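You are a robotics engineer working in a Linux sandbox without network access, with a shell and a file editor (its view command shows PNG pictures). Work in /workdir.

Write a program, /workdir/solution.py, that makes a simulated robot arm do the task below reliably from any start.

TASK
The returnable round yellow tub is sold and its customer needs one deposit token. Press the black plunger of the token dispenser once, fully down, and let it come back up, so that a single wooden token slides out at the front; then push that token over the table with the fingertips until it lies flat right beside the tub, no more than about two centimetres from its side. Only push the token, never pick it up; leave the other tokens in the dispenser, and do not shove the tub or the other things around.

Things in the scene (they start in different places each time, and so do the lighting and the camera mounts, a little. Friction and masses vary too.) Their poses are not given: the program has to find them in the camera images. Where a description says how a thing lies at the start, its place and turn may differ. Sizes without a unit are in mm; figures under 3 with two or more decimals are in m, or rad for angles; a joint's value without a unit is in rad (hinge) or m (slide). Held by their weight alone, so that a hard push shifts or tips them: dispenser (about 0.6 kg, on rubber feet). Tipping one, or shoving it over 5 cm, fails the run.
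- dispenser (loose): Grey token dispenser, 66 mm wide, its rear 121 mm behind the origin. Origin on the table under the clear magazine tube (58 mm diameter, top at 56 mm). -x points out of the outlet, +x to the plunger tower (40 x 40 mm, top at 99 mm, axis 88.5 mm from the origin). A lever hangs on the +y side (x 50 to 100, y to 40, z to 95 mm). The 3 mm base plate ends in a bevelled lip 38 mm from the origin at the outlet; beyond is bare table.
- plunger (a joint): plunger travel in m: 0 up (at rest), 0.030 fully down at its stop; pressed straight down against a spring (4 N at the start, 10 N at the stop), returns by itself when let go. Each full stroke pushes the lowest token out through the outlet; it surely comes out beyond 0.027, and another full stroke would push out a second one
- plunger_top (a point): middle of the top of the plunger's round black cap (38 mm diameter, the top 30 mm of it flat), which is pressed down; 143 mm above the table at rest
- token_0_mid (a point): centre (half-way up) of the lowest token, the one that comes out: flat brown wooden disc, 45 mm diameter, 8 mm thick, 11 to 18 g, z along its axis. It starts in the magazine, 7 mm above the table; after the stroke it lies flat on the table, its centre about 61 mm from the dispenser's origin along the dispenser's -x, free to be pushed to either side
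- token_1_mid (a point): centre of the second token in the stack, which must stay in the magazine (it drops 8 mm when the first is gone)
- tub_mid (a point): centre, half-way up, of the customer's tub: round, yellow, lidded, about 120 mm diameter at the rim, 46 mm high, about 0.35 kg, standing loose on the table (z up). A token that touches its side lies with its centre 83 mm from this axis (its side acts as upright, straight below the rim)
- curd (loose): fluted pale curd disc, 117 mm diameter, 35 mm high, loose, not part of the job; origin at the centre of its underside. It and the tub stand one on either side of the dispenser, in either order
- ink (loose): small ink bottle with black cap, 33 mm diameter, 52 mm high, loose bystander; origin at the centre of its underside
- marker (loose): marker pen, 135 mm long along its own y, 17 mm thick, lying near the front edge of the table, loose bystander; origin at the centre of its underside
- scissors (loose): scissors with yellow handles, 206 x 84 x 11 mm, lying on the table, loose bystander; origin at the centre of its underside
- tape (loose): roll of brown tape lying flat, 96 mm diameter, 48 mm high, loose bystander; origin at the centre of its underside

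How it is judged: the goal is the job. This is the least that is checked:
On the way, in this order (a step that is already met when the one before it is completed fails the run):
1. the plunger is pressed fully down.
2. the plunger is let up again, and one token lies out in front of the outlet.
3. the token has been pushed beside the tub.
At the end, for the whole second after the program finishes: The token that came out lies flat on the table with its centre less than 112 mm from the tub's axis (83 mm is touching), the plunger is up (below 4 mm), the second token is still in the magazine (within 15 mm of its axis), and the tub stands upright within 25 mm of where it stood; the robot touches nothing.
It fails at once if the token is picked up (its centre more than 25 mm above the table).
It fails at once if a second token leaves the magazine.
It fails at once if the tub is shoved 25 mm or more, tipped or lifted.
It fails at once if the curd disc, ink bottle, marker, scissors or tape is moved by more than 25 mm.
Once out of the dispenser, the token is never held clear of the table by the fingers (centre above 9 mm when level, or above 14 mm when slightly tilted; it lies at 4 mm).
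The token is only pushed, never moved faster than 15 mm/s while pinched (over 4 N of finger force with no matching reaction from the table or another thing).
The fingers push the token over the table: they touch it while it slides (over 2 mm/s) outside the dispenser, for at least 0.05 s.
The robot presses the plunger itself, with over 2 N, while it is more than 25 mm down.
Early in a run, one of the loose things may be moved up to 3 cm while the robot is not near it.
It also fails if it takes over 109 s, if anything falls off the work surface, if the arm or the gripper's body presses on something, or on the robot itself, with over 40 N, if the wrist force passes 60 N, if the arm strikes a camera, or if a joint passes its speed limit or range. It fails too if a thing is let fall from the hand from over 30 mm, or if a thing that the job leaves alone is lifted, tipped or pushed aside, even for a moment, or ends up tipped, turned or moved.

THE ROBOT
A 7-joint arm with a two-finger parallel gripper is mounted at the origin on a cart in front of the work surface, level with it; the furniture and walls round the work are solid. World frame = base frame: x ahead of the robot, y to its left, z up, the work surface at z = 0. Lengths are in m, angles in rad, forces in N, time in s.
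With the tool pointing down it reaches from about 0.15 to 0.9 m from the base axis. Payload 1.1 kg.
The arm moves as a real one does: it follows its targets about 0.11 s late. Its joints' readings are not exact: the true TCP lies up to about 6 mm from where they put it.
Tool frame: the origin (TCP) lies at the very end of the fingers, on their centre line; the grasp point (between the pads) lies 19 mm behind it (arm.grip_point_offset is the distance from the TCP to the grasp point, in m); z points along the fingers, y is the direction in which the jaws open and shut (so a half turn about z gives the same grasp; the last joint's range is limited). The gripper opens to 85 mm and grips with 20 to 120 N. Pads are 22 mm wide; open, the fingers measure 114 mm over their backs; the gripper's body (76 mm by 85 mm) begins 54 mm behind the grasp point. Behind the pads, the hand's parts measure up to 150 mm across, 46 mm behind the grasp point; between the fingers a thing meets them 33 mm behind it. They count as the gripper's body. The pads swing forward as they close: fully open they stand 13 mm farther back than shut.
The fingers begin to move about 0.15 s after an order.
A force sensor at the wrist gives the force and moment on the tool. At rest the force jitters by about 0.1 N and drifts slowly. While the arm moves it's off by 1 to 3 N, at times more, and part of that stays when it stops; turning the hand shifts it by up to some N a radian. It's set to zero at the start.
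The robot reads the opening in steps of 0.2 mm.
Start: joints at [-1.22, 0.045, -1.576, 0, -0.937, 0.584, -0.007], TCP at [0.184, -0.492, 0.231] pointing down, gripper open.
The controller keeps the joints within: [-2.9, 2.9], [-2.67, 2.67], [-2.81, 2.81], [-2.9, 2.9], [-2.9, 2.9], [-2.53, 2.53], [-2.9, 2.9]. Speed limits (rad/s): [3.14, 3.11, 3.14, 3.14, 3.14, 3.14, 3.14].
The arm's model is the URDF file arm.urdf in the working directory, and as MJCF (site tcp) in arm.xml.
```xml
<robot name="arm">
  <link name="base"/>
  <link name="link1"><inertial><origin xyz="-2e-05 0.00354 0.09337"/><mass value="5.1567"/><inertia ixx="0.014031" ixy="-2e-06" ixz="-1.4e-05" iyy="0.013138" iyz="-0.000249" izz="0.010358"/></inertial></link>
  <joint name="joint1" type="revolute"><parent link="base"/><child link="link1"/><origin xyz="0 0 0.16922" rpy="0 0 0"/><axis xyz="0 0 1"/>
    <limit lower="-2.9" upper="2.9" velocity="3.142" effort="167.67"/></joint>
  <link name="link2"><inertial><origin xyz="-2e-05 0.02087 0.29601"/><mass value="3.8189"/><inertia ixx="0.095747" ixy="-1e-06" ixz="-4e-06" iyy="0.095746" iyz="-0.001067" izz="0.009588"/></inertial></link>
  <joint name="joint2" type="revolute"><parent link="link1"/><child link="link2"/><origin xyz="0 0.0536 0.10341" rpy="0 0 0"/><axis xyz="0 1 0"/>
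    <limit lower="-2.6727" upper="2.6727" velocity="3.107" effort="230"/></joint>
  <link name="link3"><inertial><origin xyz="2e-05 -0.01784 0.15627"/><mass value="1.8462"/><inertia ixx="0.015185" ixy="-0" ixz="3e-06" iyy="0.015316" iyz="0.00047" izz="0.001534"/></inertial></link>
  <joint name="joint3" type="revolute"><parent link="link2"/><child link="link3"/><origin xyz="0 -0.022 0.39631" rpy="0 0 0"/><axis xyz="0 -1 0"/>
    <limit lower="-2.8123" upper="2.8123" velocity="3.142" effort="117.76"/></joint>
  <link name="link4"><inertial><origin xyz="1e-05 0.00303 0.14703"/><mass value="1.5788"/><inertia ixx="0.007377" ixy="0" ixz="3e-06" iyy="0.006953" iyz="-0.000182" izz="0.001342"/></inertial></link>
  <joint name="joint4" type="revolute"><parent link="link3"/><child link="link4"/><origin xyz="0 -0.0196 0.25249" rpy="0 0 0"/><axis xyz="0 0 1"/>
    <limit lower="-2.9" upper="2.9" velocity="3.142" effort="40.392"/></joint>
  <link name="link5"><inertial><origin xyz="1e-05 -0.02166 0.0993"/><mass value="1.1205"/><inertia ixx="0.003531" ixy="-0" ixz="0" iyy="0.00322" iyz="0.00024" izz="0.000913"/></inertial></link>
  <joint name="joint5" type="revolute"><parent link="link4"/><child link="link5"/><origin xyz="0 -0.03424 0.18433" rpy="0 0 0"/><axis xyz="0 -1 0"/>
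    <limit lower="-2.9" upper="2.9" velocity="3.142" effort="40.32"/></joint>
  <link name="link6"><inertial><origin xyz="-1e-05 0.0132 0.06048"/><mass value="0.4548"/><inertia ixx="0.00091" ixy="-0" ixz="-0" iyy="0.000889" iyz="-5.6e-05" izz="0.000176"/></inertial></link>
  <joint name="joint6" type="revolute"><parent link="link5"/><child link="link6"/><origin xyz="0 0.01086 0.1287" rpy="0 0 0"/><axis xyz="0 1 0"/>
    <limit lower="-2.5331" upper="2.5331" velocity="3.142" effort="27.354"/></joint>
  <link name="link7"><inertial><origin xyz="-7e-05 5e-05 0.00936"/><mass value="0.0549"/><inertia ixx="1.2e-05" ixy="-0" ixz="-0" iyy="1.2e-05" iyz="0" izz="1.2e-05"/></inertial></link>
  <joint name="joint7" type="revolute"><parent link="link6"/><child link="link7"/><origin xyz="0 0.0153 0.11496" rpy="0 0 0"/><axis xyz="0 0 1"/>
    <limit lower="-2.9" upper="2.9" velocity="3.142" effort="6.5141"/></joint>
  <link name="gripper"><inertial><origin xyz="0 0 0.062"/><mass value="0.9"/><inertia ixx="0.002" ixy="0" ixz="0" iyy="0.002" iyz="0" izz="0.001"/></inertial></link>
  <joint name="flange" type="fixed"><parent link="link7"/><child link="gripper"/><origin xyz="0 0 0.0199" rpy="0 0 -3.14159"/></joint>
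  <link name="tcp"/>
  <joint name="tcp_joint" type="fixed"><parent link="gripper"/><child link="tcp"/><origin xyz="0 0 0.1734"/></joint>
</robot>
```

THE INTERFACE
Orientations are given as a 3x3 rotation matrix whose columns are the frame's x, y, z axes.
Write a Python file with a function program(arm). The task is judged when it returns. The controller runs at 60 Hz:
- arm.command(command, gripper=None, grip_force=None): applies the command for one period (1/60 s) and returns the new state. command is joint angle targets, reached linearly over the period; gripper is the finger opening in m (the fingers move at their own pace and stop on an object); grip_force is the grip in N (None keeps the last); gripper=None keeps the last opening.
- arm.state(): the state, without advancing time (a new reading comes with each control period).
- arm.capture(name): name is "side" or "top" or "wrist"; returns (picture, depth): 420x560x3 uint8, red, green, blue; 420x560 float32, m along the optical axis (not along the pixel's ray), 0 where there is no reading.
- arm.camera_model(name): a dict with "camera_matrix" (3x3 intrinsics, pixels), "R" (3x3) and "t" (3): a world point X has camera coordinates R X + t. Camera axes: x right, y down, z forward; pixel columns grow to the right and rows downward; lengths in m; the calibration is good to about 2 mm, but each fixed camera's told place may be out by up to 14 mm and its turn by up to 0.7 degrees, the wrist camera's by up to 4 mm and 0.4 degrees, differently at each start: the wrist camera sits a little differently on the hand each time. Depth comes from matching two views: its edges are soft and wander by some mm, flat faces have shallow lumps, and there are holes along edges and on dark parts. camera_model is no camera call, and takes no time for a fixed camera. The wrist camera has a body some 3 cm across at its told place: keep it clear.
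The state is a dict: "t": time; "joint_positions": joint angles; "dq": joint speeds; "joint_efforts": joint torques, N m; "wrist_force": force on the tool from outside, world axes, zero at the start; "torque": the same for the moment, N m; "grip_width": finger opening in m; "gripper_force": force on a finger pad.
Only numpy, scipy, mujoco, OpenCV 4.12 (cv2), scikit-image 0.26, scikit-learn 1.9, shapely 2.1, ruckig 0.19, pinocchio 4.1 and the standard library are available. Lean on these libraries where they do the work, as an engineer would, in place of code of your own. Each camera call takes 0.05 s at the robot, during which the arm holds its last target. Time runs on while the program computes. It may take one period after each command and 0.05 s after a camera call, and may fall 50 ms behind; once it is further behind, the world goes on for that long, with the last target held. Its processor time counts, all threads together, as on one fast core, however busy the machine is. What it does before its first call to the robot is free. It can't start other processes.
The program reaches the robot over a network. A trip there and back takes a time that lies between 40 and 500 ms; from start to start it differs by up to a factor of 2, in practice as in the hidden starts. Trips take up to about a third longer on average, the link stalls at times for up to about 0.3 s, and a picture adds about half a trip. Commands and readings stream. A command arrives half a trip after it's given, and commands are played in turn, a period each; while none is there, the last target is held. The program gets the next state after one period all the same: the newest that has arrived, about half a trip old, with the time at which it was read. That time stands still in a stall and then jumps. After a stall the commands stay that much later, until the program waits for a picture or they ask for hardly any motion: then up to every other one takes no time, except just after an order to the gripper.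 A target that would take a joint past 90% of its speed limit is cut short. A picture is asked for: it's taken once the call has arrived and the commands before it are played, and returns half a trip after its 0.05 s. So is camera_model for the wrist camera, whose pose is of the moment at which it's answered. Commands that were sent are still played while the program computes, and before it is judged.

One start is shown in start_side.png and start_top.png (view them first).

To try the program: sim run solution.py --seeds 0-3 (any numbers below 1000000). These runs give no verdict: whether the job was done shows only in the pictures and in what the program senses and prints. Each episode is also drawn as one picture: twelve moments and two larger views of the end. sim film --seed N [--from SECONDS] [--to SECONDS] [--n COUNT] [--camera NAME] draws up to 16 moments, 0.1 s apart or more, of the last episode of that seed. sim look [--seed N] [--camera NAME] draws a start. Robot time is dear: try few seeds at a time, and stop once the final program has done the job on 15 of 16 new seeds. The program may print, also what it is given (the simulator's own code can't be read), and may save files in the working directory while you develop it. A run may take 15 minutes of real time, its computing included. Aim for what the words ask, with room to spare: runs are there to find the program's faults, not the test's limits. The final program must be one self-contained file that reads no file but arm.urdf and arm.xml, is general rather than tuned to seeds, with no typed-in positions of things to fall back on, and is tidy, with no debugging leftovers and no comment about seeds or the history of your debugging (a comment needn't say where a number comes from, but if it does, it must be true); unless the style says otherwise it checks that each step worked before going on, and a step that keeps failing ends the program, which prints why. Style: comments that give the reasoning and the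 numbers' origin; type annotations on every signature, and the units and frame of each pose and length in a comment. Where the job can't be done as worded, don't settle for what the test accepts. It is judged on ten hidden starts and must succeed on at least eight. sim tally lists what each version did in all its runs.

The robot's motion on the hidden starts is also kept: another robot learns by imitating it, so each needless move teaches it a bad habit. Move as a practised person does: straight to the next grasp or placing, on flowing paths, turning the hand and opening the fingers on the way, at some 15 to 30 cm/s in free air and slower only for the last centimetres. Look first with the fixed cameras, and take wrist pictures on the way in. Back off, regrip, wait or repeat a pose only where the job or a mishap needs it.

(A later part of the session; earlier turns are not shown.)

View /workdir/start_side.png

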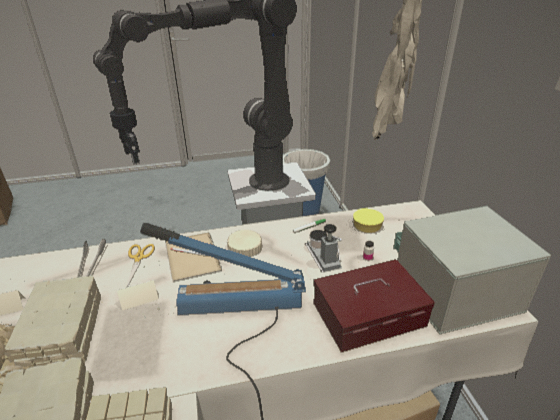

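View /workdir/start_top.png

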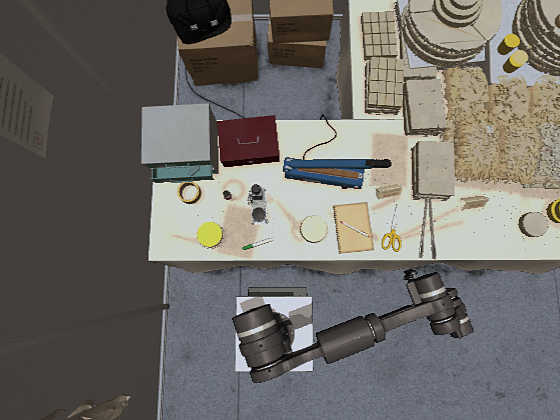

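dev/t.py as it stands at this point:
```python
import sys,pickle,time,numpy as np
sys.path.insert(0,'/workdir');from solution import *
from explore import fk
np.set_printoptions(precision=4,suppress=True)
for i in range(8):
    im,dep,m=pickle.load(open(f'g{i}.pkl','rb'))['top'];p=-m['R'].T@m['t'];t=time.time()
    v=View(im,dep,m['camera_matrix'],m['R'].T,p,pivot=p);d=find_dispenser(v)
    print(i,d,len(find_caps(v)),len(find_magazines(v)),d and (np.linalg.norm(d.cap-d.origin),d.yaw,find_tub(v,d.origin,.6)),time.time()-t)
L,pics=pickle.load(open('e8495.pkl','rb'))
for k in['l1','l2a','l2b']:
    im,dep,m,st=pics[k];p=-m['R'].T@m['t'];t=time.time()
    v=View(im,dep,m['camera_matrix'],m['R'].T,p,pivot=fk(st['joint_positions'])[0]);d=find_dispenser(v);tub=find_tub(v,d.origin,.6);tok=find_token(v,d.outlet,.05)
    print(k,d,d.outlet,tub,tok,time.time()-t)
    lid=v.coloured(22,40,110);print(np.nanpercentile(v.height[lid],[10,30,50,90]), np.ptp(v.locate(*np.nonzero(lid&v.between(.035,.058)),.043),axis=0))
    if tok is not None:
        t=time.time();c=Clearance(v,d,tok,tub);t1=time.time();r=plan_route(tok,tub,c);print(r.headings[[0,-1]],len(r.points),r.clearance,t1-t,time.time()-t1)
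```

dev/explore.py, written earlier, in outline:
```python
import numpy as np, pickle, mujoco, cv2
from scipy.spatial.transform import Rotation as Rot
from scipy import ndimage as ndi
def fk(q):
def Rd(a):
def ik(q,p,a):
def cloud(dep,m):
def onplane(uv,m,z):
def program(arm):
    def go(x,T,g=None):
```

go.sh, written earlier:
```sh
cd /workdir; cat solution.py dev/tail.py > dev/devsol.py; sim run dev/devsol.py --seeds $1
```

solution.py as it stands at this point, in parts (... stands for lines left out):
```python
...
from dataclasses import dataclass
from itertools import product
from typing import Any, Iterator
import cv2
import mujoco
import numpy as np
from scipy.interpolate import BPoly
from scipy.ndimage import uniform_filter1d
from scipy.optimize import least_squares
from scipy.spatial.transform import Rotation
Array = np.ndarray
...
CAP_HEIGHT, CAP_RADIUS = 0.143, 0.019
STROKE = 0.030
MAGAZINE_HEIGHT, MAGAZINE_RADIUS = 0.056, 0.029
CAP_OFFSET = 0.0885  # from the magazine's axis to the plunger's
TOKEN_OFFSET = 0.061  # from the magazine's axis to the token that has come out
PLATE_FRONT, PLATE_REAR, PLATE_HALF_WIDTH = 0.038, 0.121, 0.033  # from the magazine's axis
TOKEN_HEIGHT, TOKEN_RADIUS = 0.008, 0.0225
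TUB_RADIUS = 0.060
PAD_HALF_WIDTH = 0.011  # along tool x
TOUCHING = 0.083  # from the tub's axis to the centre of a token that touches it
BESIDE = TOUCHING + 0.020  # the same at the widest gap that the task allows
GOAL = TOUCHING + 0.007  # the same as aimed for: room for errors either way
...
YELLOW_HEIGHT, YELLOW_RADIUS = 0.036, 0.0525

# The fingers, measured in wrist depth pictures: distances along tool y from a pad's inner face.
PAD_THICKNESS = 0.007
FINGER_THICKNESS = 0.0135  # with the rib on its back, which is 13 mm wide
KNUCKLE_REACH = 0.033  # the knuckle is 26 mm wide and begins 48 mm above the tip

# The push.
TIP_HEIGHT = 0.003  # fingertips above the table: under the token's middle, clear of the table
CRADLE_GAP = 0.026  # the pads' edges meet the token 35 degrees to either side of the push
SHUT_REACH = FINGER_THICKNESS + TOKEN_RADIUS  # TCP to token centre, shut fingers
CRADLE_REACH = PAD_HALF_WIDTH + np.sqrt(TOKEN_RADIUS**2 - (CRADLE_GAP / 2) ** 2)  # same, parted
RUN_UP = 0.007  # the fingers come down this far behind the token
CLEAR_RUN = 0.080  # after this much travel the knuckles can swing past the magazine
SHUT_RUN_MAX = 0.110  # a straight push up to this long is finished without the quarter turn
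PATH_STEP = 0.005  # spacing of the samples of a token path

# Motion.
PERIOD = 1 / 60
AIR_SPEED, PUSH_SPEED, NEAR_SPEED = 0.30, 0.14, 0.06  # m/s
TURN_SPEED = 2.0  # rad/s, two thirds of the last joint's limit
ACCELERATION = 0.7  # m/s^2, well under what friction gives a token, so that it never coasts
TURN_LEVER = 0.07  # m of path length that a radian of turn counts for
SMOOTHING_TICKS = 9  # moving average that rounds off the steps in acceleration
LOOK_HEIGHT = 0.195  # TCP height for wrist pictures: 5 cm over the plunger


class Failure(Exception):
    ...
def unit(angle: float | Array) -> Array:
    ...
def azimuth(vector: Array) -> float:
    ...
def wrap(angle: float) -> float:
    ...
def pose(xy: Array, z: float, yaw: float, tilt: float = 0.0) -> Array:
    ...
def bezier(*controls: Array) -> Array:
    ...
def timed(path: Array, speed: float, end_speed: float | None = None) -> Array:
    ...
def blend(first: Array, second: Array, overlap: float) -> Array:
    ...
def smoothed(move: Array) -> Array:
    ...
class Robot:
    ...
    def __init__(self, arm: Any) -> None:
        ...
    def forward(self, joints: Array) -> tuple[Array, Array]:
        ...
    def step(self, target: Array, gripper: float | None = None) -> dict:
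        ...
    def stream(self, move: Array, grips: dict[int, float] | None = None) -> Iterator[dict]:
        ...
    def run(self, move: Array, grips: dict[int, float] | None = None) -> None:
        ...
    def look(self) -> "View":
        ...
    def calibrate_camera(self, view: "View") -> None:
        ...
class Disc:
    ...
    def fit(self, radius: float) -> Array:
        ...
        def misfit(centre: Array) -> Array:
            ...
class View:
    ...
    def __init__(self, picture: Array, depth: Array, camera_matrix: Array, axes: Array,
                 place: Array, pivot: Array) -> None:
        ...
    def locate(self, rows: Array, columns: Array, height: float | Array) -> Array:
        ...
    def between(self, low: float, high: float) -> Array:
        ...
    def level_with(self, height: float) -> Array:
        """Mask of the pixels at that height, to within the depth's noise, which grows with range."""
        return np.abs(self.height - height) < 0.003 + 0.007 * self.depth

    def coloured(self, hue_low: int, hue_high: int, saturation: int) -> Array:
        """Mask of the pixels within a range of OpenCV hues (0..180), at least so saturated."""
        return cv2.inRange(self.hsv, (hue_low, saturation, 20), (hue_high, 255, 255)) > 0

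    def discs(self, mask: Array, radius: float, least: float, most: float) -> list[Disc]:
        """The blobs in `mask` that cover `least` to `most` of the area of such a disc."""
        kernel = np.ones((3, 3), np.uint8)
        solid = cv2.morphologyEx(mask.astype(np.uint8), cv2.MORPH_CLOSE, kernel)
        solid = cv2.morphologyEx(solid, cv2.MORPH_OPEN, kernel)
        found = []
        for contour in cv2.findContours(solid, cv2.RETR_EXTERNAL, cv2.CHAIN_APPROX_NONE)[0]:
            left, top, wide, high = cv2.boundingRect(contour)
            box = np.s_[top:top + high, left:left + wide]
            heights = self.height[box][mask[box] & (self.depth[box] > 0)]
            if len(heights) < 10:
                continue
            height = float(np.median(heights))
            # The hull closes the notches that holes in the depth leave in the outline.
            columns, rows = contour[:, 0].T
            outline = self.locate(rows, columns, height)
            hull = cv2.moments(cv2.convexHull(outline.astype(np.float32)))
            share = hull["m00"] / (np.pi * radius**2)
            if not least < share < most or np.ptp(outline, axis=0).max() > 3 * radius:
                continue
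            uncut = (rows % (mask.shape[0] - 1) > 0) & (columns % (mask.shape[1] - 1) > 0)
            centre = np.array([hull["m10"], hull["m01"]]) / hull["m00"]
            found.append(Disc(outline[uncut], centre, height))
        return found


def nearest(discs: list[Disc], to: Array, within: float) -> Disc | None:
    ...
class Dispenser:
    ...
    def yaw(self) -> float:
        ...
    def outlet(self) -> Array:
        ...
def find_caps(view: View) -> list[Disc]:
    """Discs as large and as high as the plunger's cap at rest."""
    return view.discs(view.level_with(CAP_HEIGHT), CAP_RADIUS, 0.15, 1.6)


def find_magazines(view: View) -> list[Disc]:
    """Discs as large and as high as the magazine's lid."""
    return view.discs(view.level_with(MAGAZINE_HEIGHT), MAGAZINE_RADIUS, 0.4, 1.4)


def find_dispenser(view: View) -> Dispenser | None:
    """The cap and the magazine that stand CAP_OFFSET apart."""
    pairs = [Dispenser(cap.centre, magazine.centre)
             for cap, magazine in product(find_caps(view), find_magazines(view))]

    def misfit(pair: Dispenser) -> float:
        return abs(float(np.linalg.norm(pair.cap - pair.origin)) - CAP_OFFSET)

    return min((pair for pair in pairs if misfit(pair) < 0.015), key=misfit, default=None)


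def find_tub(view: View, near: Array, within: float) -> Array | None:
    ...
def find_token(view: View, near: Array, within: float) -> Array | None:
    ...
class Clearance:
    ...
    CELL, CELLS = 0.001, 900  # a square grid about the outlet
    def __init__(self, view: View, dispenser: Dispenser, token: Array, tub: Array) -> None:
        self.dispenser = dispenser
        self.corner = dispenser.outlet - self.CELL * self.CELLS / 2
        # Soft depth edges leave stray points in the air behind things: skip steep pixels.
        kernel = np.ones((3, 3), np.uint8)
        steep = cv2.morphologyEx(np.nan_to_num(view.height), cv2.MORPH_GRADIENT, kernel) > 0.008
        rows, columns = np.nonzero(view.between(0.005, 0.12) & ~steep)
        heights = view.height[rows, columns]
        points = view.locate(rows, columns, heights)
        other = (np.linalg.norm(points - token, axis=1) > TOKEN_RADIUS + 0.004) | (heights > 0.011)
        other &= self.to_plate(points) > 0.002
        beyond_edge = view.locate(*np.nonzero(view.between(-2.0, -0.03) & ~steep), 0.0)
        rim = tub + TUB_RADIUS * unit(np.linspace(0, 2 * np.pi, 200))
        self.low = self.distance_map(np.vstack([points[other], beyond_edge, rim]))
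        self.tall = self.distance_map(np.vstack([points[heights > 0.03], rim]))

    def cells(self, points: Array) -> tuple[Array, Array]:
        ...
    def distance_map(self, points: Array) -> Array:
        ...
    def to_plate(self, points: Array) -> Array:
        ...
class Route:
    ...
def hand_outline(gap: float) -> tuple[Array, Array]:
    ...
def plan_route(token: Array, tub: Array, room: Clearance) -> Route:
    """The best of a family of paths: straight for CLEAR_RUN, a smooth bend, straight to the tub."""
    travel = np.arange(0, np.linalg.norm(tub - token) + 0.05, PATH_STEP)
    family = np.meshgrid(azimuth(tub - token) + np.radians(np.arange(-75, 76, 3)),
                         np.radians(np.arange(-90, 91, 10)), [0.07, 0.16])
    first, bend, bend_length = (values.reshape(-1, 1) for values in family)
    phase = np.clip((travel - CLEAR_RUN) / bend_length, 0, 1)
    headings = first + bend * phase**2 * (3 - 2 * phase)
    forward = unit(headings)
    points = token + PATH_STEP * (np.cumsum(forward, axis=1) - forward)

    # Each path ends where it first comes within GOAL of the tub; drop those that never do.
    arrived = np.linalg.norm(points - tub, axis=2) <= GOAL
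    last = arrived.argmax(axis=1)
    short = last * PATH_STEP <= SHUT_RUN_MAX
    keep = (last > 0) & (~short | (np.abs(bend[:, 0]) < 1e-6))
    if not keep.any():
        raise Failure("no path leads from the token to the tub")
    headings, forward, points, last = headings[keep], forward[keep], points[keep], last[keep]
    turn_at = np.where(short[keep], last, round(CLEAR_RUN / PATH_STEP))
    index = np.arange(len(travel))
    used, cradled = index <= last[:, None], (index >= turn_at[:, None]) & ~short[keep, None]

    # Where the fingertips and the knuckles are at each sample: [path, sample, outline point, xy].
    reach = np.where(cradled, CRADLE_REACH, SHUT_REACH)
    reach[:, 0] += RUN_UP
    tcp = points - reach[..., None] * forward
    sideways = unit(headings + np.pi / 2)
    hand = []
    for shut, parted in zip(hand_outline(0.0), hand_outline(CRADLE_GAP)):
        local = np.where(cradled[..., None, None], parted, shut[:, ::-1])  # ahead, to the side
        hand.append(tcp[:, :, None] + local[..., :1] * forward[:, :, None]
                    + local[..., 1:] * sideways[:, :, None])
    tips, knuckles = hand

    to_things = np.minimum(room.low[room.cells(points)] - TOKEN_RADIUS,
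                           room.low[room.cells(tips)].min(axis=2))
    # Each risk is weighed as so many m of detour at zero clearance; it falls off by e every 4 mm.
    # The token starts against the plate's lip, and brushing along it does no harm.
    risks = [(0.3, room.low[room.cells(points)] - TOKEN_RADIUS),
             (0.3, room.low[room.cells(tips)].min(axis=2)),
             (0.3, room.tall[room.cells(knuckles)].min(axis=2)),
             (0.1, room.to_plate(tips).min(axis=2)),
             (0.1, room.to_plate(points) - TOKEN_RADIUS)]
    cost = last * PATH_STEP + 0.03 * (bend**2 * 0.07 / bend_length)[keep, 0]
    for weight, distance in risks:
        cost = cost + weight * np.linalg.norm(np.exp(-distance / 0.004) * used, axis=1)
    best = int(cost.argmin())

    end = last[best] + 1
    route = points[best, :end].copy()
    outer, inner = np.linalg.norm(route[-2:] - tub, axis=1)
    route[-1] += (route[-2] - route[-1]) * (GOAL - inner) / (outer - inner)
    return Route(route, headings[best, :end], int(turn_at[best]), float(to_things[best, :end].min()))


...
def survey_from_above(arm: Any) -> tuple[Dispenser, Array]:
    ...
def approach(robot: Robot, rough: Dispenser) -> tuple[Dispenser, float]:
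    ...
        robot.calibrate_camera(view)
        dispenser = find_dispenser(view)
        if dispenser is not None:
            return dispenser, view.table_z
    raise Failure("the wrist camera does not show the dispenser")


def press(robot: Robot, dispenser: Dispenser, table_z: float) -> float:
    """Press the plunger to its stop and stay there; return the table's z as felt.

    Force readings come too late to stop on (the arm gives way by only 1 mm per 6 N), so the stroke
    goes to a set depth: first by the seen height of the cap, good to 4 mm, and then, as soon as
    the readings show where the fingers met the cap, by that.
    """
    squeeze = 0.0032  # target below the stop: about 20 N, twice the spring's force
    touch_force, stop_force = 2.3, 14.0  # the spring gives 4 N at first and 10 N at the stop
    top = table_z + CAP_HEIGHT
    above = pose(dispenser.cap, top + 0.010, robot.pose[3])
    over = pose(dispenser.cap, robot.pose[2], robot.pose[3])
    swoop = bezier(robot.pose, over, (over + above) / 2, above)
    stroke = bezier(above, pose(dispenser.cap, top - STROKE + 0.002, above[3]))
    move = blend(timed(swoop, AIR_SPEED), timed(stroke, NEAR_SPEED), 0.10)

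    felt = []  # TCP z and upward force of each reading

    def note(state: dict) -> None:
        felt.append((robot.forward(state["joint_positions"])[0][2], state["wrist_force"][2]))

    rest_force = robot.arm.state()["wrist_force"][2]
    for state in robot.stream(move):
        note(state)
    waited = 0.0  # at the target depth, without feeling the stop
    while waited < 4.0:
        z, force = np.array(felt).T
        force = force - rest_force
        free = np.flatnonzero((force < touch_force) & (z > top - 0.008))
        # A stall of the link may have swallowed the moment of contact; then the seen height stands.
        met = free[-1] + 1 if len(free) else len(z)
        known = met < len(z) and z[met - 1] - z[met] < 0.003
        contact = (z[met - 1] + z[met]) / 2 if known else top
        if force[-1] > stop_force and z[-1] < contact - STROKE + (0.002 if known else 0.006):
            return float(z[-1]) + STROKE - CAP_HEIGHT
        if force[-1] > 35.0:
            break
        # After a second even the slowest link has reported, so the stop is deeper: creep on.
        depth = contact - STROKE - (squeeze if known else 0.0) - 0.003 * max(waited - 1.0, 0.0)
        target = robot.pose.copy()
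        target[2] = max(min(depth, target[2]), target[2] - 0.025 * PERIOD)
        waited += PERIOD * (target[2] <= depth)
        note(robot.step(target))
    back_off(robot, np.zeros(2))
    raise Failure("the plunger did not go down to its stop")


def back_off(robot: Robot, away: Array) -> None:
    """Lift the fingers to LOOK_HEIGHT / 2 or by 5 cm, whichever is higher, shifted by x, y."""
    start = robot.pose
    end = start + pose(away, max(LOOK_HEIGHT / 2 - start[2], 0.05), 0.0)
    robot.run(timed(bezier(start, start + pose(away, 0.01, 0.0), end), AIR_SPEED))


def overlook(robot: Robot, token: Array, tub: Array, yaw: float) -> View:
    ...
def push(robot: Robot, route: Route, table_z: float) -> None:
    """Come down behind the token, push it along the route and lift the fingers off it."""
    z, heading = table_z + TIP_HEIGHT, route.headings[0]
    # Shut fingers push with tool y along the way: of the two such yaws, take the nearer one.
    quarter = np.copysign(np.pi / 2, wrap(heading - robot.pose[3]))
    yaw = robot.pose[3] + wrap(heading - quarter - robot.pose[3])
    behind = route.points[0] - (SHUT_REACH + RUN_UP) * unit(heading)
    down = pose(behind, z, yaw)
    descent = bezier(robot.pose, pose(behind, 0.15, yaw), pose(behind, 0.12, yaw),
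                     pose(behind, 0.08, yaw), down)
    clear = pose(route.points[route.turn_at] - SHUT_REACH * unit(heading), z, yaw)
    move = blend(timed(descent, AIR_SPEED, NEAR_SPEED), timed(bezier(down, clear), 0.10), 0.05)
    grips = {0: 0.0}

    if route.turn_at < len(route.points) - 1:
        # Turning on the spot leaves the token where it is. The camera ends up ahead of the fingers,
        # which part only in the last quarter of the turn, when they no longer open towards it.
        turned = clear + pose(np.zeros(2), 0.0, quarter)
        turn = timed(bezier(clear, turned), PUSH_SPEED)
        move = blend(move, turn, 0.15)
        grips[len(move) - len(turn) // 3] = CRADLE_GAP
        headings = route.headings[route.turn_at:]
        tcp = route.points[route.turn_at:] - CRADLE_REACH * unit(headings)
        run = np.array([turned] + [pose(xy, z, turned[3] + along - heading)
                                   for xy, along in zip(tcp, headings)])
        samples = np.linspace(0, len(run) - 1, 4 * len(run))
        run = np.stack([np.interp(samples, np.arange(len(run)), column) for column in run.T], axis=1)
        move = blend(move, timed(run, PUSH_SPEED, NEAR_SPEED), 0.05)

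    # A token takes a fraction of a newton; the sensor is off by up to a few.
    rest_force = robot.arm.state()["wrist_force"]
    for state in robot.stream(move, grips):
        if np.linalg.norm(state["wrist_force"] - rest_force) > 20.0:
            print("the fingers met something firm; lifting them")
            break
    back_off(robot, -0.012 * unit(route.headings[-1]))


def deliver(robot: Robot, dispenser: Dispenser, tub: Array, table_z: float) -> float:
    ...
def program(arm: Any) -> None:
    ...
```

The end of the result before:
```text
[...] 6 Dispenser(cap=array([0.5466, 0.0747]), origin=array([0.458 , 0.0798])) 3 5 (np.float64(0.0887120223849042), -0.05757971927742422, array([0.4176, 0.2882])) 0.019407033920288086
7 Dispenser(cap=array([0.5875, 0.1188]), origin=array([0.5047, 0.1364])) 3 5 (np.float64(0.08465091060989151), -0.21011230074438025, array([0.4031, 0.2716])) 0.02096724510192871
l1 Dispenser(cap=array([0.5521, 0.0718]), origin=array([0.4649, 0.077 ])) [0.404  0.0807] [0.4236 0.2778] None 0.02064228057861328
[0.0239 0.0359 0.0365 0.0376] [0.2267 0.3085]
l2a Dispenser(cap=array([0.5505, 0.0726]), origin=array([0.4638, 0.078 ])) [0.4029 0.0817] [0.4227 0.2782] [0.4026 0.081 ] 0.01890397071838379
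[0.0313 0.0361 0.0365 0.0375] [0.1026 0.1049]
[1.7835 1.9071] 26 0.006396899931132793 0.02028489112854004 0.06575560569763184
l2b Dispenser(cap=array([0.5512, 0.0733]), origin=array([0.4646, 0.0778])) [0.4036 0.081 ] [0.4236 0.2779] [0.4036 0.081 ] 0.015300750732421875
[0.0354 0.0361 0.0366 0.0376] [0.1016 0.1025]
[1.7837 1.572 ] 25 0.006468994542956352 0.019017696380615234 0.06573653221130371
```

```bash
cd /workdir; python3 - <<'E'
s=open('solution.py').read()
def R(a,b):
    global s
    assert s.count(a)==1,a
    s=s.replace(a,b)
R('''    """Discs as large and as high as the plunger's cap at rest."""
    return view.discs(view.level_with(CAP_HEIGHT), CAP''','''    """Black discs as large and as high as the plunger's cap at rest."""
    return view.discs(view.black() & view.level_with(CAP_HEIGHT), CAP''')
R('''    """Discs as large and as high as the magazine's lid."""
    return view.discs(view.level_with''','''    """Black discs as large and as high as the magazine's lid."""
    return view.discs(view.black() & view.level_with''')
R('''    def discs(''','''    def black(self) -> Array:
        """Mask of the pixels that are much darker than the table, whatever the lighting."""
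        value = self.hsv[..., 2]
        return value < 0.6 * np.median(value[self.level_with(0.0)])

    def discs(''')
R('''that stand CAP_OFFSET apart."""''','''that stand CAP_OFFSET apart, within the arm's reach."""''')
R('''product(find_caps(view), find_magazines(view))]''','''product(find_caps(view), find_magazines(view))
             if np.linalg.norm(cap.centre) < ARM_REACH]''')
R("PERIOD = 1 / 60\n","PERIOD = 1 / 60\nARM_REACH = 0.9  # from the base axis, tool down\n")
open('solution.py','w').write(s)
E
cd dev; python3 t.py | head -8; for s in 6 0 3; do echo; done; sh go.sh 6,0,3 || true
```

```text
0 Dispenser(cap=array([0.5531, 0.0177]), origin=array([0.4726, 0.045 ])) 7 1 (np.float64(0.08497576562479292), -0.3277712276800469, array([0.4284, 0.3814])) 0.029877901077270508
1 Dispenser(cap=array([0.5447, 0.2014]), origin=array([0.4615, 0.1818])) 6 2 (np.float64(0.08545916064797271), 0.231227172883787, array([0.3917, 0.4115])) 0.026680946350097656
2 Dispenser(cap=array([0.6086, 0.1275]), origin=array([0.5198, 0.1509])) 9 3 (np.float64(0.09181418771816763), -0.25761240975710864, array([0.4769, 0.3384])) 0.023752689361572266
3 Dispenser(cap=array([0.5596, 0.1465]), origin=array([0.4719, 0.1447])) 9 2 (np.float64(0.08770900901890645), 0.020782234210110974, array([ 0.5526, -0.1451])) 0.025226116180419922
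4 Dispenser(cap=array([0.6097, 0.017 ]), origin=array([0.5238, 0.0414])) 8 2 (np.float64(0.08933147213690777), -0.2768773765502992, array([ 0.4366, -0.1704])) 0.02273273468017578
5 Dispenser(cap=array([0.5867, 0.0232]), origin=array([0.499 , 0.0347])) 6 3 (np.float64(0.08841941573323375), -0.13054425535743727, array([ 0.4154, -0.1549])) 0.025156497955322266
6 Dispenser(cap=array([0.5466, 0.0747]), origin=array([0.4579, 0.0807])) 8 3 (np.float64(0.08895052685988017), -0.06721848997235591, array([0.4176, 0.2882])) 0.023363113403320312
7 Dispenser(cap=array([0.5875, 0.1188]), origin=array([0.5046, 0.1364])) 6 2 (np.float64(0.08475577449738628), -0.20923423119919515, array([0.4031, 0.2716])) 0.025746583938598633



seed 6: ran (15.74 s, 0.09 s of it while the program computed)
  peaks (forces smoothed over 0.04 s; joint_speed as a share of its limit): {'wrist_N': 24.09, 'joint_speed': 0.61}
  printed:
    key 8495
    find_tub tick 0 cpu 0.00 [0.4263 0.2795]
    survey_from_above tick 0 cpu 0.05 (Dispenser(cap=array([0.5472, 0.0752]), origin=array([0.4598, 0.0805])), array([0.4263, 0.2795]))
    approach tick 0 cpu 0.23 (Dispenser(cap=array([0.5527, 0.0733]), origin=array([0.4661, 0.0784])), 0.002266757061805902)
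    press tick 163 cpu 0.19 -0.002391104851493381
    find_token tick 399 cpu 0.00 [0.4034 0.0824]
    find_tub tick 399 cpu 0.00 [0.4239 0.2795]
    plan_route tick 399 cpu 0.07 len 130 head [102.046  109.1305] clr 6.6 end [0.3757 0.2036]
    find_token tick 697 cpu 0.00 [0.3752 0.2039]
    find_tub tick 697 cpu 0.00 [0.4237 0.2804]
    done: the token lies 8 mm from the tub's side
seed 0: ran (15.58 s, 0.1 s of it while the program computed)
  peaks (forces smoothed over 0.04 s; joint_speed as a share of its limit): {'wrist_N': 24.81, 'joint_speed': 0.61}
  printed:
    key 10700
    find_tub tick 0 cpu 0.01 [0.4281 0.3842]
    survey_from_above tick 0 cpu 0.06 (Dispenser(cap=array([0.5524, 0.0175]), origin=array([0.4709, 0.0437])), array([0.4281, 0.3842]))
    approach tick 0 cpu 0.24 (Dispenser(cap=array([0.545 , 0.0219]), origin=array([0.4612, 0.0461])), -8.418423584843904e-06)
    press tick 156 cpu 0.17 -0.002374676112125912
    find_token tick 379 cpu 0.00 [0.4007 0.0635]
    find_tub tick 379 cpu 0.00 [0.4094 0.3813]
    plan_route tick 379 cpu 0.11 len 235 head [ 82.4272 102.2026] clr 7.5 end [0.4076 0.2913]
    find_token tick 722 cpu 0.00 [0.4078 0.2915]
    find_tub tick 722 cpu 0.00 [0.4123 0.3808]
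    done: the token lies 6 mm from the tub's side
seed 3: ran (16.38 s, 0.11 s of it while the program computed)
  peaks (forces smoothed over 0.04 s; joint_speed as a share of its limit): {'wrist_N': 21.87, 'joint_speed': 0.61}
  printed:
    key 64303
    find_tub tick 0 cpu 0.00 [ 0.5525 -0.1468]
    survey_from_above tick 0 cpu 0.05 (Dispenser(cap=array([0.5578, 0.1453]), origin=array([0.4729, 0.1414])), array([ 0.5525, -0.1468]))
    approach tick 0 cpu 0.26 (Dispenser(cap=array([0.5542, 0.1494]), origin=array([0.4673, 0.1443])), 0.0013910734268256508)
    press tick 175 cpu 0.18 -0.0024975980983459045
    find_token tick 407 cpu 0.00 [0.4059 0.1398]
    find_tub tick 407 cpu 0.00 [ 0.5479 -0.1403]
    plan_route tick 407 cpu 0.09 len 275 head [-93.1249 -53.1249] clr 6.9 end [ 0.4623 -0.1123]
    find_token tick 768 cpu 0.00 [ 0.4624 -0.1124]
    find_tub tick 768 cpu 0.00 [ 0.5452 -0.1436]
    done: the token lies 6 mm from the tub's side
seed 0 drawn, picture: /workdir/pics/film_13_0.png
seed 3 drawn, picture: /workdir/pics/film_13_3.png
seed 6 drawn, picture: /workdir/pics/film_13_6.png
3 run
```

```bash
cd /workdir/dev; cat > an.py <<'E'
import sys,pickle,numpy as np,cv2
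sys.path.insert(0,'/workdir');from solution import *
from explore import fk
np.set_printoptions(precision=1,suppress=True,linewidth=200)
ims=[]
def plot(series,rng,w=1300,h=170,lab=''):
    im=np.full((h,w,3),255,'uint8')
    for g in np.linspace(rng[0],rng[1],5):
        y=int(h-1-(g-rng[0])/(rng[1]-rng[0])*(h-1));cv2.line(im,(0,y),(w,y),(200,200,200));cv2.putText(im,'%g'%g,(0,min(max(y,10),h-2)),0,.35,(0,0,0))
    for t in range(20):cv2.line(im,(t*65,0),(t*65,h),(230,230,230))
    for (t,v),c in zip(series,[(255,0,0),(0,150,0),(0,0,255)]):
        cv2.polylines(im,[np.c_[t*65,h-1-(v-rng[0])/(rng[1]-rng[0])*(h-1)].astype('int32')],False,c)
    cv2.putText(im,lab,(1080,15),0,.5,(0,0,0));return im
for k in sys.argv[1:]:
    G=pickle.load(open(f'r{k}.pkl','rb'));C=np.array(G['cmd']);t=C[:,0]
    tz=[e for e in G['ev'] if e[0]=='press'][0][3]
    Pc=np.array([fk(q)[0] for q in C[:,1:8]]);Pm=np.array([fk(q)[0] for q in C[:,8:15]])
    u=np.r_[True,np.diff(t)>0];v=np.linalg.norm(np.gradient(Pm[u],t[u],axis=0),axis=1)
    ims+=[plot([(t,(Pm[:,2]-tz)*1000)],(0,8),lab=k+' tip z mm'),plot([(t,C[:,15+i]) for i in range(3)],(-10,30),lab='F'),plot([(t[u],v*100),(t,C[:,18]*1000)],(0,40),lab='speed cm/s, grip')]
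cv2.imwrite('w.png',np.vstack(ims))
E
python3 an.py 8495 10700 64303
```

View /workdir/dev/w.png

View /workdir/pics/film_13_3.png

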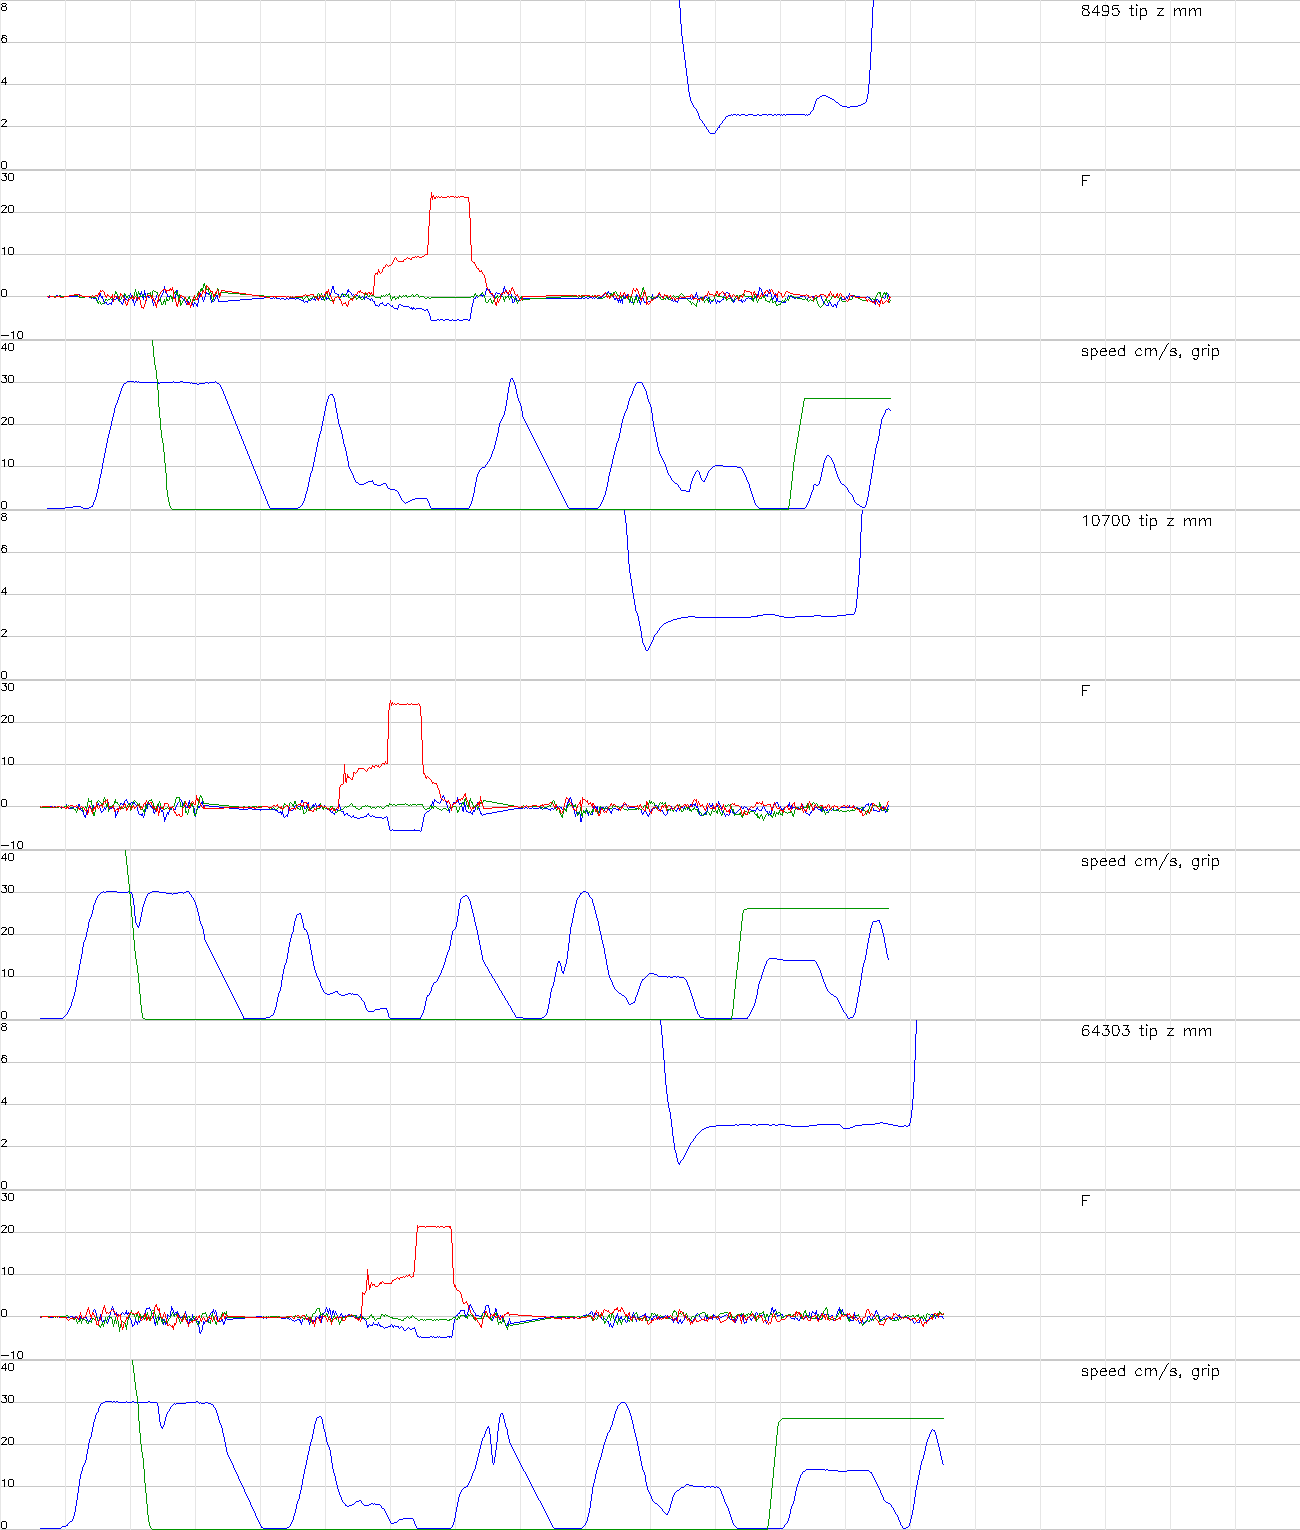

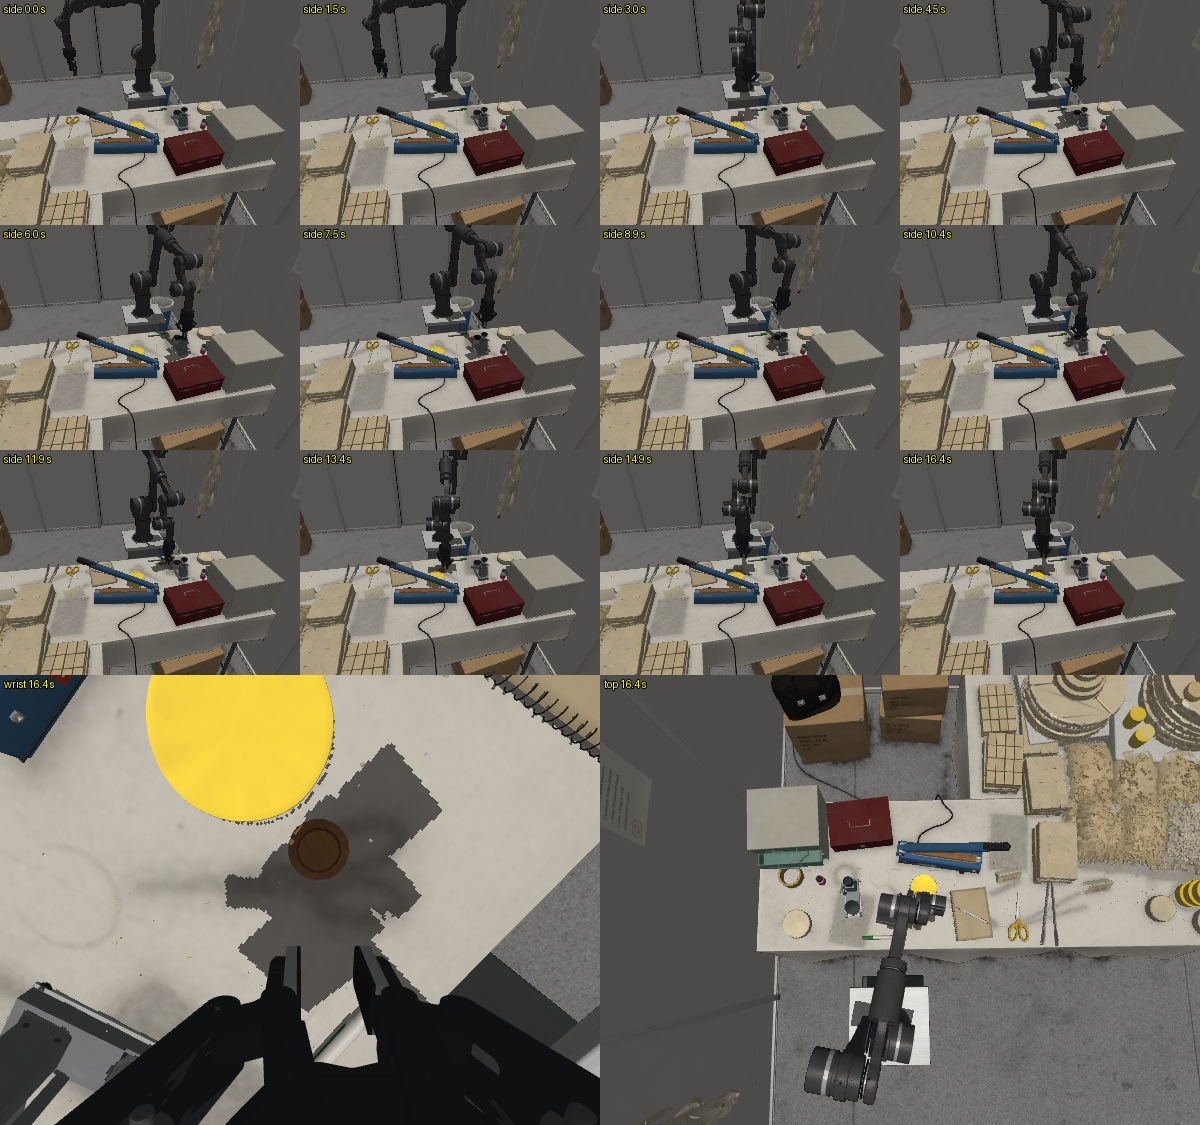

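```bash
cd /workdir; sim film --seed 6 --from 9.8 --to 14 --n 16 --camera wrist
```

```text
picture: /workdir/pics/part_0_6.png
```

View /workdir/pics/part_0_6.png

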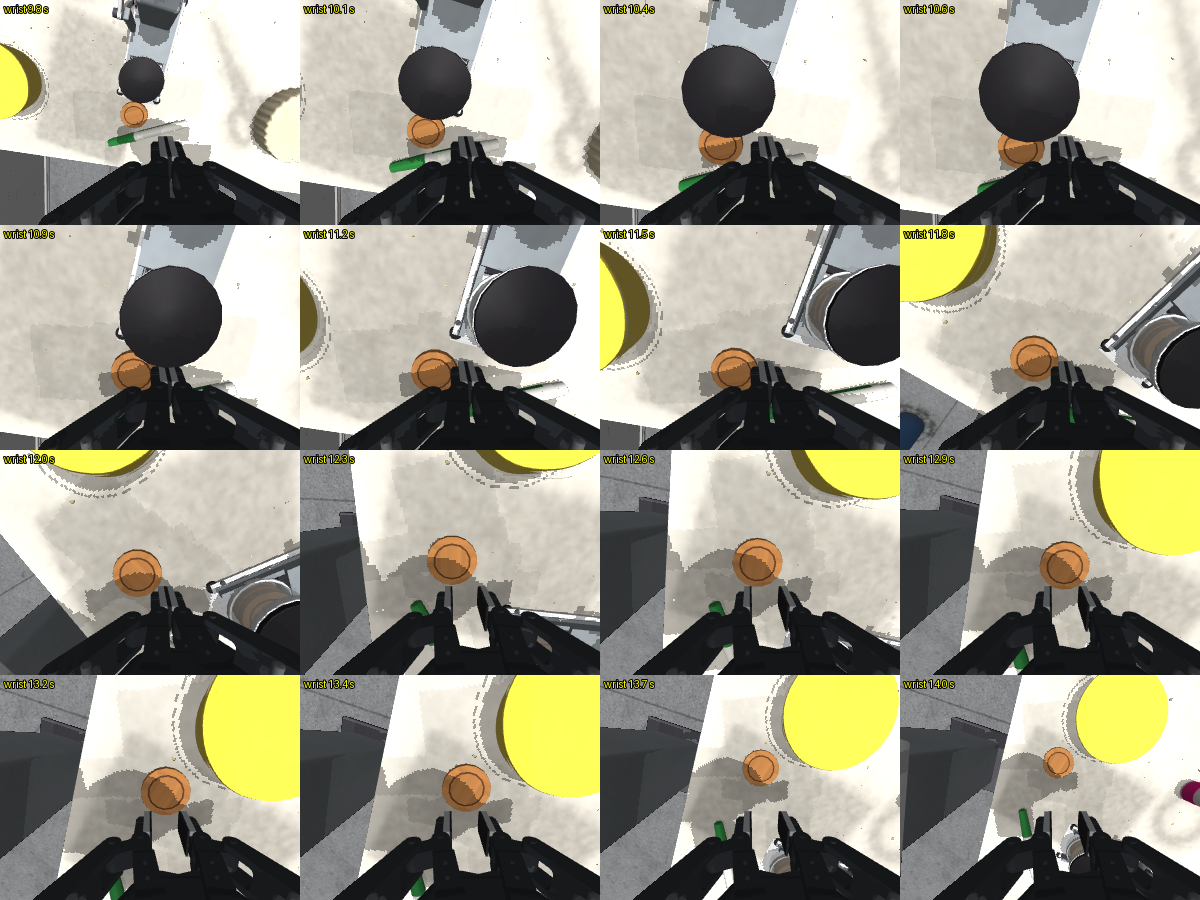

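```bash
cd /workdir; python3 - <<'E'
s=open('solution.py').read()
def R(a,b):
    global s
    assert s.count(a)==1,a
    s=s.replace(a,b)
R("TIP_HEIGHT = 0.003  #","TIP_HEIGHT = 0.0035  #")
R('''        other &= self.to_plate(points) > 0.002
''','''        other &= (self.to_plate(points) > 0.002) & (np.linalg.norm(points - tub, axis=1) > TUB_RADIUS)
''')
R('''        self.low = self.distance_map(np.vstack([points[other], beyond_edge, rim]))
''','''        # `low` is for the token and the fingertips, `tall` for the knuckles. Every path stops short
        # of the tub by design, so only the knuckles have to mind it.
        self.low = self.distance_map(np.vstack([points[other], beyond_edge]))
''')
R('''    to_things = np.minimum(room.low[room.cells(points)] - TOKEN_RADIUS,
                           room.low[room.cells(tips)].min(axis=2))
''','''    token_room = room.low[room.cells(points)] - TOKEN_RADIUS
    tip_room = room.low[room.cells(tips)].min(axis=2)
''')
R('''(0.3, room.low[room.cells(points)] - TOKEN_RADIUS),
             (0.3, room.low[room.cells(tips)].min(axis=2)),
''','''(0.3, token_room), (0.3, tip_room),
''')
R('''    return Route(route, headings[best, :end], int(turn_at[best]), float(to_things[best, :end].min()))''','''    clearance = float(np.minimum(token_room, tip_room)[best, :end].min())
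    return Route(route, headings[best, :end], int(turn_at[best]), clearance)''')
a=s.index("def press(");b=s.index("def back_off")
s=s[:a]+'''def contact_height(felt: Array, seen: float) -> float:
    """TCP z at which the fingers met the cap, from readings [TCP z, upward force] and its seen z."""
    z, force = felt[felt[:, 0] < seen + 0.012].T
    if len(z) == 0:
        return seen
    # The spring sets in with 4 N. The running sum of the force less about half of that is lowest at
    # the last free reading, even though single readings are off by a newton or two.
    free = int(np.cumsum(force - 2.3).argmin())
    # Where readings are missing (not yet arrived, or lost in a stall), the seen height fills in.
    return float(np.clip(seen, z[free + 1] if free + 1 < len(z) else -np.inf, z[free]))


def press(robot: Robot, dispenser: Dispenser, table_z: float) -> float:
    """Press the plunger to its stop and stay there; return the table's z as felt.

    Force readings come too late to stop on (in trials the arm gave way by only 1 mm per 6 N), so
    the stroke goes to a set depth: first by the seen height of the cap and then, as soon as the
    readings show where the fingers met it, by that.
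    """
    squeeze = 0.003  # the target lies this far below the stop: about 20 N
    stop_force = 14.0  # clearly more than the spring's 10 N at the end of the stroke
    top, yaw = table_z + CAP_HEIGHT, robot.pose[3]
    above, over = pose(dispenser.cap, top + 0.010, yaw), pose(dispenser.cap, robot.pose[2], yaw)
    swoop = bezier(robot.pose, over, (over + above) / 2, above)
    stroke = bezier(above, pose(dispenser.cap, top - STROKE, yaw))
    move = blend(timed(swoop, AIR_SPEED), timed(stroke, NEAR_SPEED), 0.10)
    rest_force = robot.arm.state()["wrist_force"][2]

    def reading(state: dict) -> tuple[float, float]:
        return robot.forward(state["joint_positions"])[0][2], state["wrist_force"][2] - rest_force

    felt = [reading(state) for state in robot.stream(move)]
    waited = 0.0  # at the target depth without feeling the stop
    while waited < 4.0:
        z, force = felt[-1]
        if force > stop_force and z < top - STROKE + 0.008:
            return float(z) + STROKE - CAP_HEIGHT
        if force > 2 * stop_force:  # something other than the stop is in the way
            break
        # After a second even a slow link has reported, so the stop must be deeper: creep on.
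        depth = contact_height(np.array(felt), top) - STROKE - squeeze - 0.003 * max(waited - 1, 0)
        target = robot.pose.copy()
        target[2] = np.clip(depth, target[2] - 0.025 * PERIOD, target[2])
        waited += PERIOD * (target[2] <= depth)
        felt.append(reading(robot.step(target)))
    back_off(robot, np.zeros(2))
    raise Failure("the plunger did not go down to its stop")


'''+s[b:]
R('''        # Turning on the spot leaves the token where it is. The camera ends up ahead of the fingers,
        # which part only in the last quarter of the turn, when they no longer open towards it.
        turned = clear + pose(np.zeros(2), 0.0, quarter)
        turn = timed(bezier(clear, turned), PUSH_SPEED)
        move = blend(move, turn, 0.15)
''','''        # The fingers ease back some 3 mm as they turn, or their corners would drag the token aside.
        # They part only late in the turn, when they no longer open towards it.
        turned, ease = clear + pose(np.zeros(2), 0.0, quarter), pose(unit(heading), 0.0, 0.0)
        turn = timed(bezier(clear, clear - 0.006 * ease, turned - 0.002 * ease, turned), PUSH_SPEED)
        move = blend(move, turn, 0.08)
''')
open('solution.py','w').write(s)
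E
sh dev/go.sh 1,2,4,5,6,7 | grep -v survey
```

```text
seed 1: ran (16.77 s, 0.12 s of it while the program computed)
  peaks (forces smoothed over 0.04 s; joint_speed as a share of its limit): {'wrist_N': 14.56, 'joint_speed': 0.61}
  printed:
    key 84580
    find_tub tick 0 cpu 0.01 [0.3942 0.4114]
    approach tick 0 cpu 0.30 (Dispenser(cap=array([0.5526, 0.2025]), origin=array([0.4694, 0.1781])), 0.0009507608141526014)
    press tick 182 cpu 0.19 -0.0024385217532781056
    find_token tick 417 cpu 0.00 [0.4099 0.1609]
    find_tub tick 417 cpu 0.00 [0.3957 0.4028]
    plan_route tick 417 cpu 0.11 len 170 head [ 99.3664 119.3664] clr 3.2 end [0.3683 0.317 ]
    find_token tick 736 cpu 0.00 [0.3649 0.3173]
    find_tub tick 736 cpu 0.00 [0.3967 0.4042]
    done: the token lies 10 mm from the tub's side
seed 2: ran (14.01 s, 0.05 s of it while the program computed)
  peaks (forces smoothed over 0.04 s; joint_speed as a share of its limit): {'wrist_N': 17.0, 'joint_speed': 0.24}
  printed:
    key 56379
    find_tub tick 0 cpu 0.01 [0.4735 0.3325]
    approach tick 0 cpu 0.37 (Dispenser(cap=array([0.6003, 0.1347]), origin=array([0.5153, 0.1555])), -0.001607160018555237)
    press tick 180 cpu 0.19 -0.002563594093664273
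    find_token tick 408 cpu 0.00 [0.4549 0.1697]
    find_tub tick 408 cpu 0.00 [0.4663 0.3393]
    plan_route tick 408 cpu 0.02 len 85 head [86.1759 86.1759] clr 10.8 end [0.4603 0.2495]
    find_token tick 615 cpu 0.00 [0.4602 0.2418]
    find_tub tick 615 cpu 0.00 [0.4657 0.3395]
    done: the token lies 15 mm from the tub's side
seed 4: ran (15.48 s, 0.1 s of it while the program computed)
  peaks (forces smoothed over 0.04 s; joint_speed as a share of its limit): {'wrist_N': 20.7, 'joint_speed': 0.61}
  printed:
    key 27961
    find_tub tick 0 cpu 0.00 [ 0.4337 -0.1715]
    approach tick 0 cpu 0.27 (Dispenser(cap=array([0.6146, 0.0218]), origin=array([0.53  , 0.0419])), -0.003739095567130868)
    press tick 162 cpu 0.18 -0.002610203256149385
    find_token tick 384 cpu 0.00 [0.4701 0.0571]
    find_tub tick 384 cpu 0.00 [ 0.4485 -0.1709]
    plan_route tick 384 cpu 0.12 len 155 head [-110.4122 -100.4122] clr 16.2 end [ 0.4233 -0.0845]
    find_token tick 697 cpu 0.00 [ 0.4235 -0.0853]
    find_tub tick 697 cpu 0.00 [ 0.445  -0.1719]
    done: the token lies 6 mm from the tub's side
seed 5: ran (14.84 s, 0.1 s of it while the program computed)
  peaks (forces smoothed over 0.04 s; joint_speed as a share of its limit): {'wrist_N': 17.97, 'joint_speed': 0.61}
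  printed:
    key 63059
    find_tub tick 0 cpu 0.00 [ 0.4185 -0.1551]
    approach tick 0 cpu 0.29 (Dispenser(cap=array([0.5869, 0.0288]), origin=array([0.5   , 0.0388])), -0.004033865444264956)
    press tick 159 cpu 0.17 -0.0024737159933882757
    find_token tick 373 cpu 0.00 [0.4384 0.0468]
    find_tub tick 373 cpu 0.00 [ 0.415  -0.1569]
    plan_route tick 373 cpu 0.11 len 125 head [-105.5341 -105.5341] clr 30.4 end [ 0.4067 -0.0673]
    find_token tick 672 cpu 0.00 [ 0.404  -0.0687]
    find_tub tick 672 cpu 0.00 [ 0.413 -0.156]
    done: the token lies 5 mm from the tub's side
seed 6: ran (15.68 s, 0.05 s of it while the program computed)
  peaks (forces smoothed over 0.04 s; joint_speed as a share of its limit): {'wrist_N': 19.41, 'joint_speed': 0.61}
  printed:
    key 8495
    find_tub tick 0 cpu 0.00 [0.4263 0.2795]
    approach tick 0 cpu 0.10 (Dispenser(cap=array([0.5527, 0.0733]), origin=array([0.4661, 0.0784])), 0.002266757061805902)
    press tick 163 cpu 0.18 -0.002349368055861667
    find_token tick 397 cpu 0.00 [0.4038 0.0824]
    find_tub tick 397 cpu 0.00 [0.424  0.2793]
    plan_route tick 397 cpu 0.07 len 130 head [102.1433 102.1433] clr 6.6 end [0.378  0.2019]
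    find_token tick 697 cpu 0.00 [0.3775 0.202 ]
    find_tub tick 697 cpu 0.00 [0.4237 0.2803]
    done: the token lies 8 mm from the tub's side
seed 7: ran (14.14 s)
  peaks (forces smoothed over 0.04 s; joint_speed as a share of its limit): {'wrist_N': 19.23, 'joint_speed': 0.24}
  printed:
    key 33390
    find_tub tick 0 cpu 0.00 [0.4024 0.27  ]
    approach tick 0 cpu 0.28 (Dispenser(cap=array([0.5967, 0.1223]), origin=array([0.5104, 0.1349])), -0.0005117066830599148)
    press tick 175 cpu 0.33 -0.0025138158034608837
    find_token tick 471 cpu 0.00 [0.45   0.1441]
    find_tub tick 471 cpu 0.00 [0.4105 0.2707]
    plan_route tick 471 cpu 0.01 len 50 head [92.3351 92.3351] clr 29.7 end [0.4482 0.189 ]
    find_token tick 657 cpu 0.00 [0.4481 0.1817]
    find_tub tick 657 cpu 0.01 [0.4096 0.2707]
    done: the token lies 14 mm from the tub's side
seed 1 drawn, picture: /workdir/pics/film_19_1.png
seed 2 drawn, picture: /workdir/pics/film_19_2.png
seed 4 drawn, picture: /workdir/pics/film_19_4.png
seed 5 drawn, picture: /workdir/pics/film_19_5.png
seed 6 drawn, picture: /workdir/pics/film_19_6.png
seed 7 drawn, picture: /workdir/pics/film_19_7.png
6 run
```

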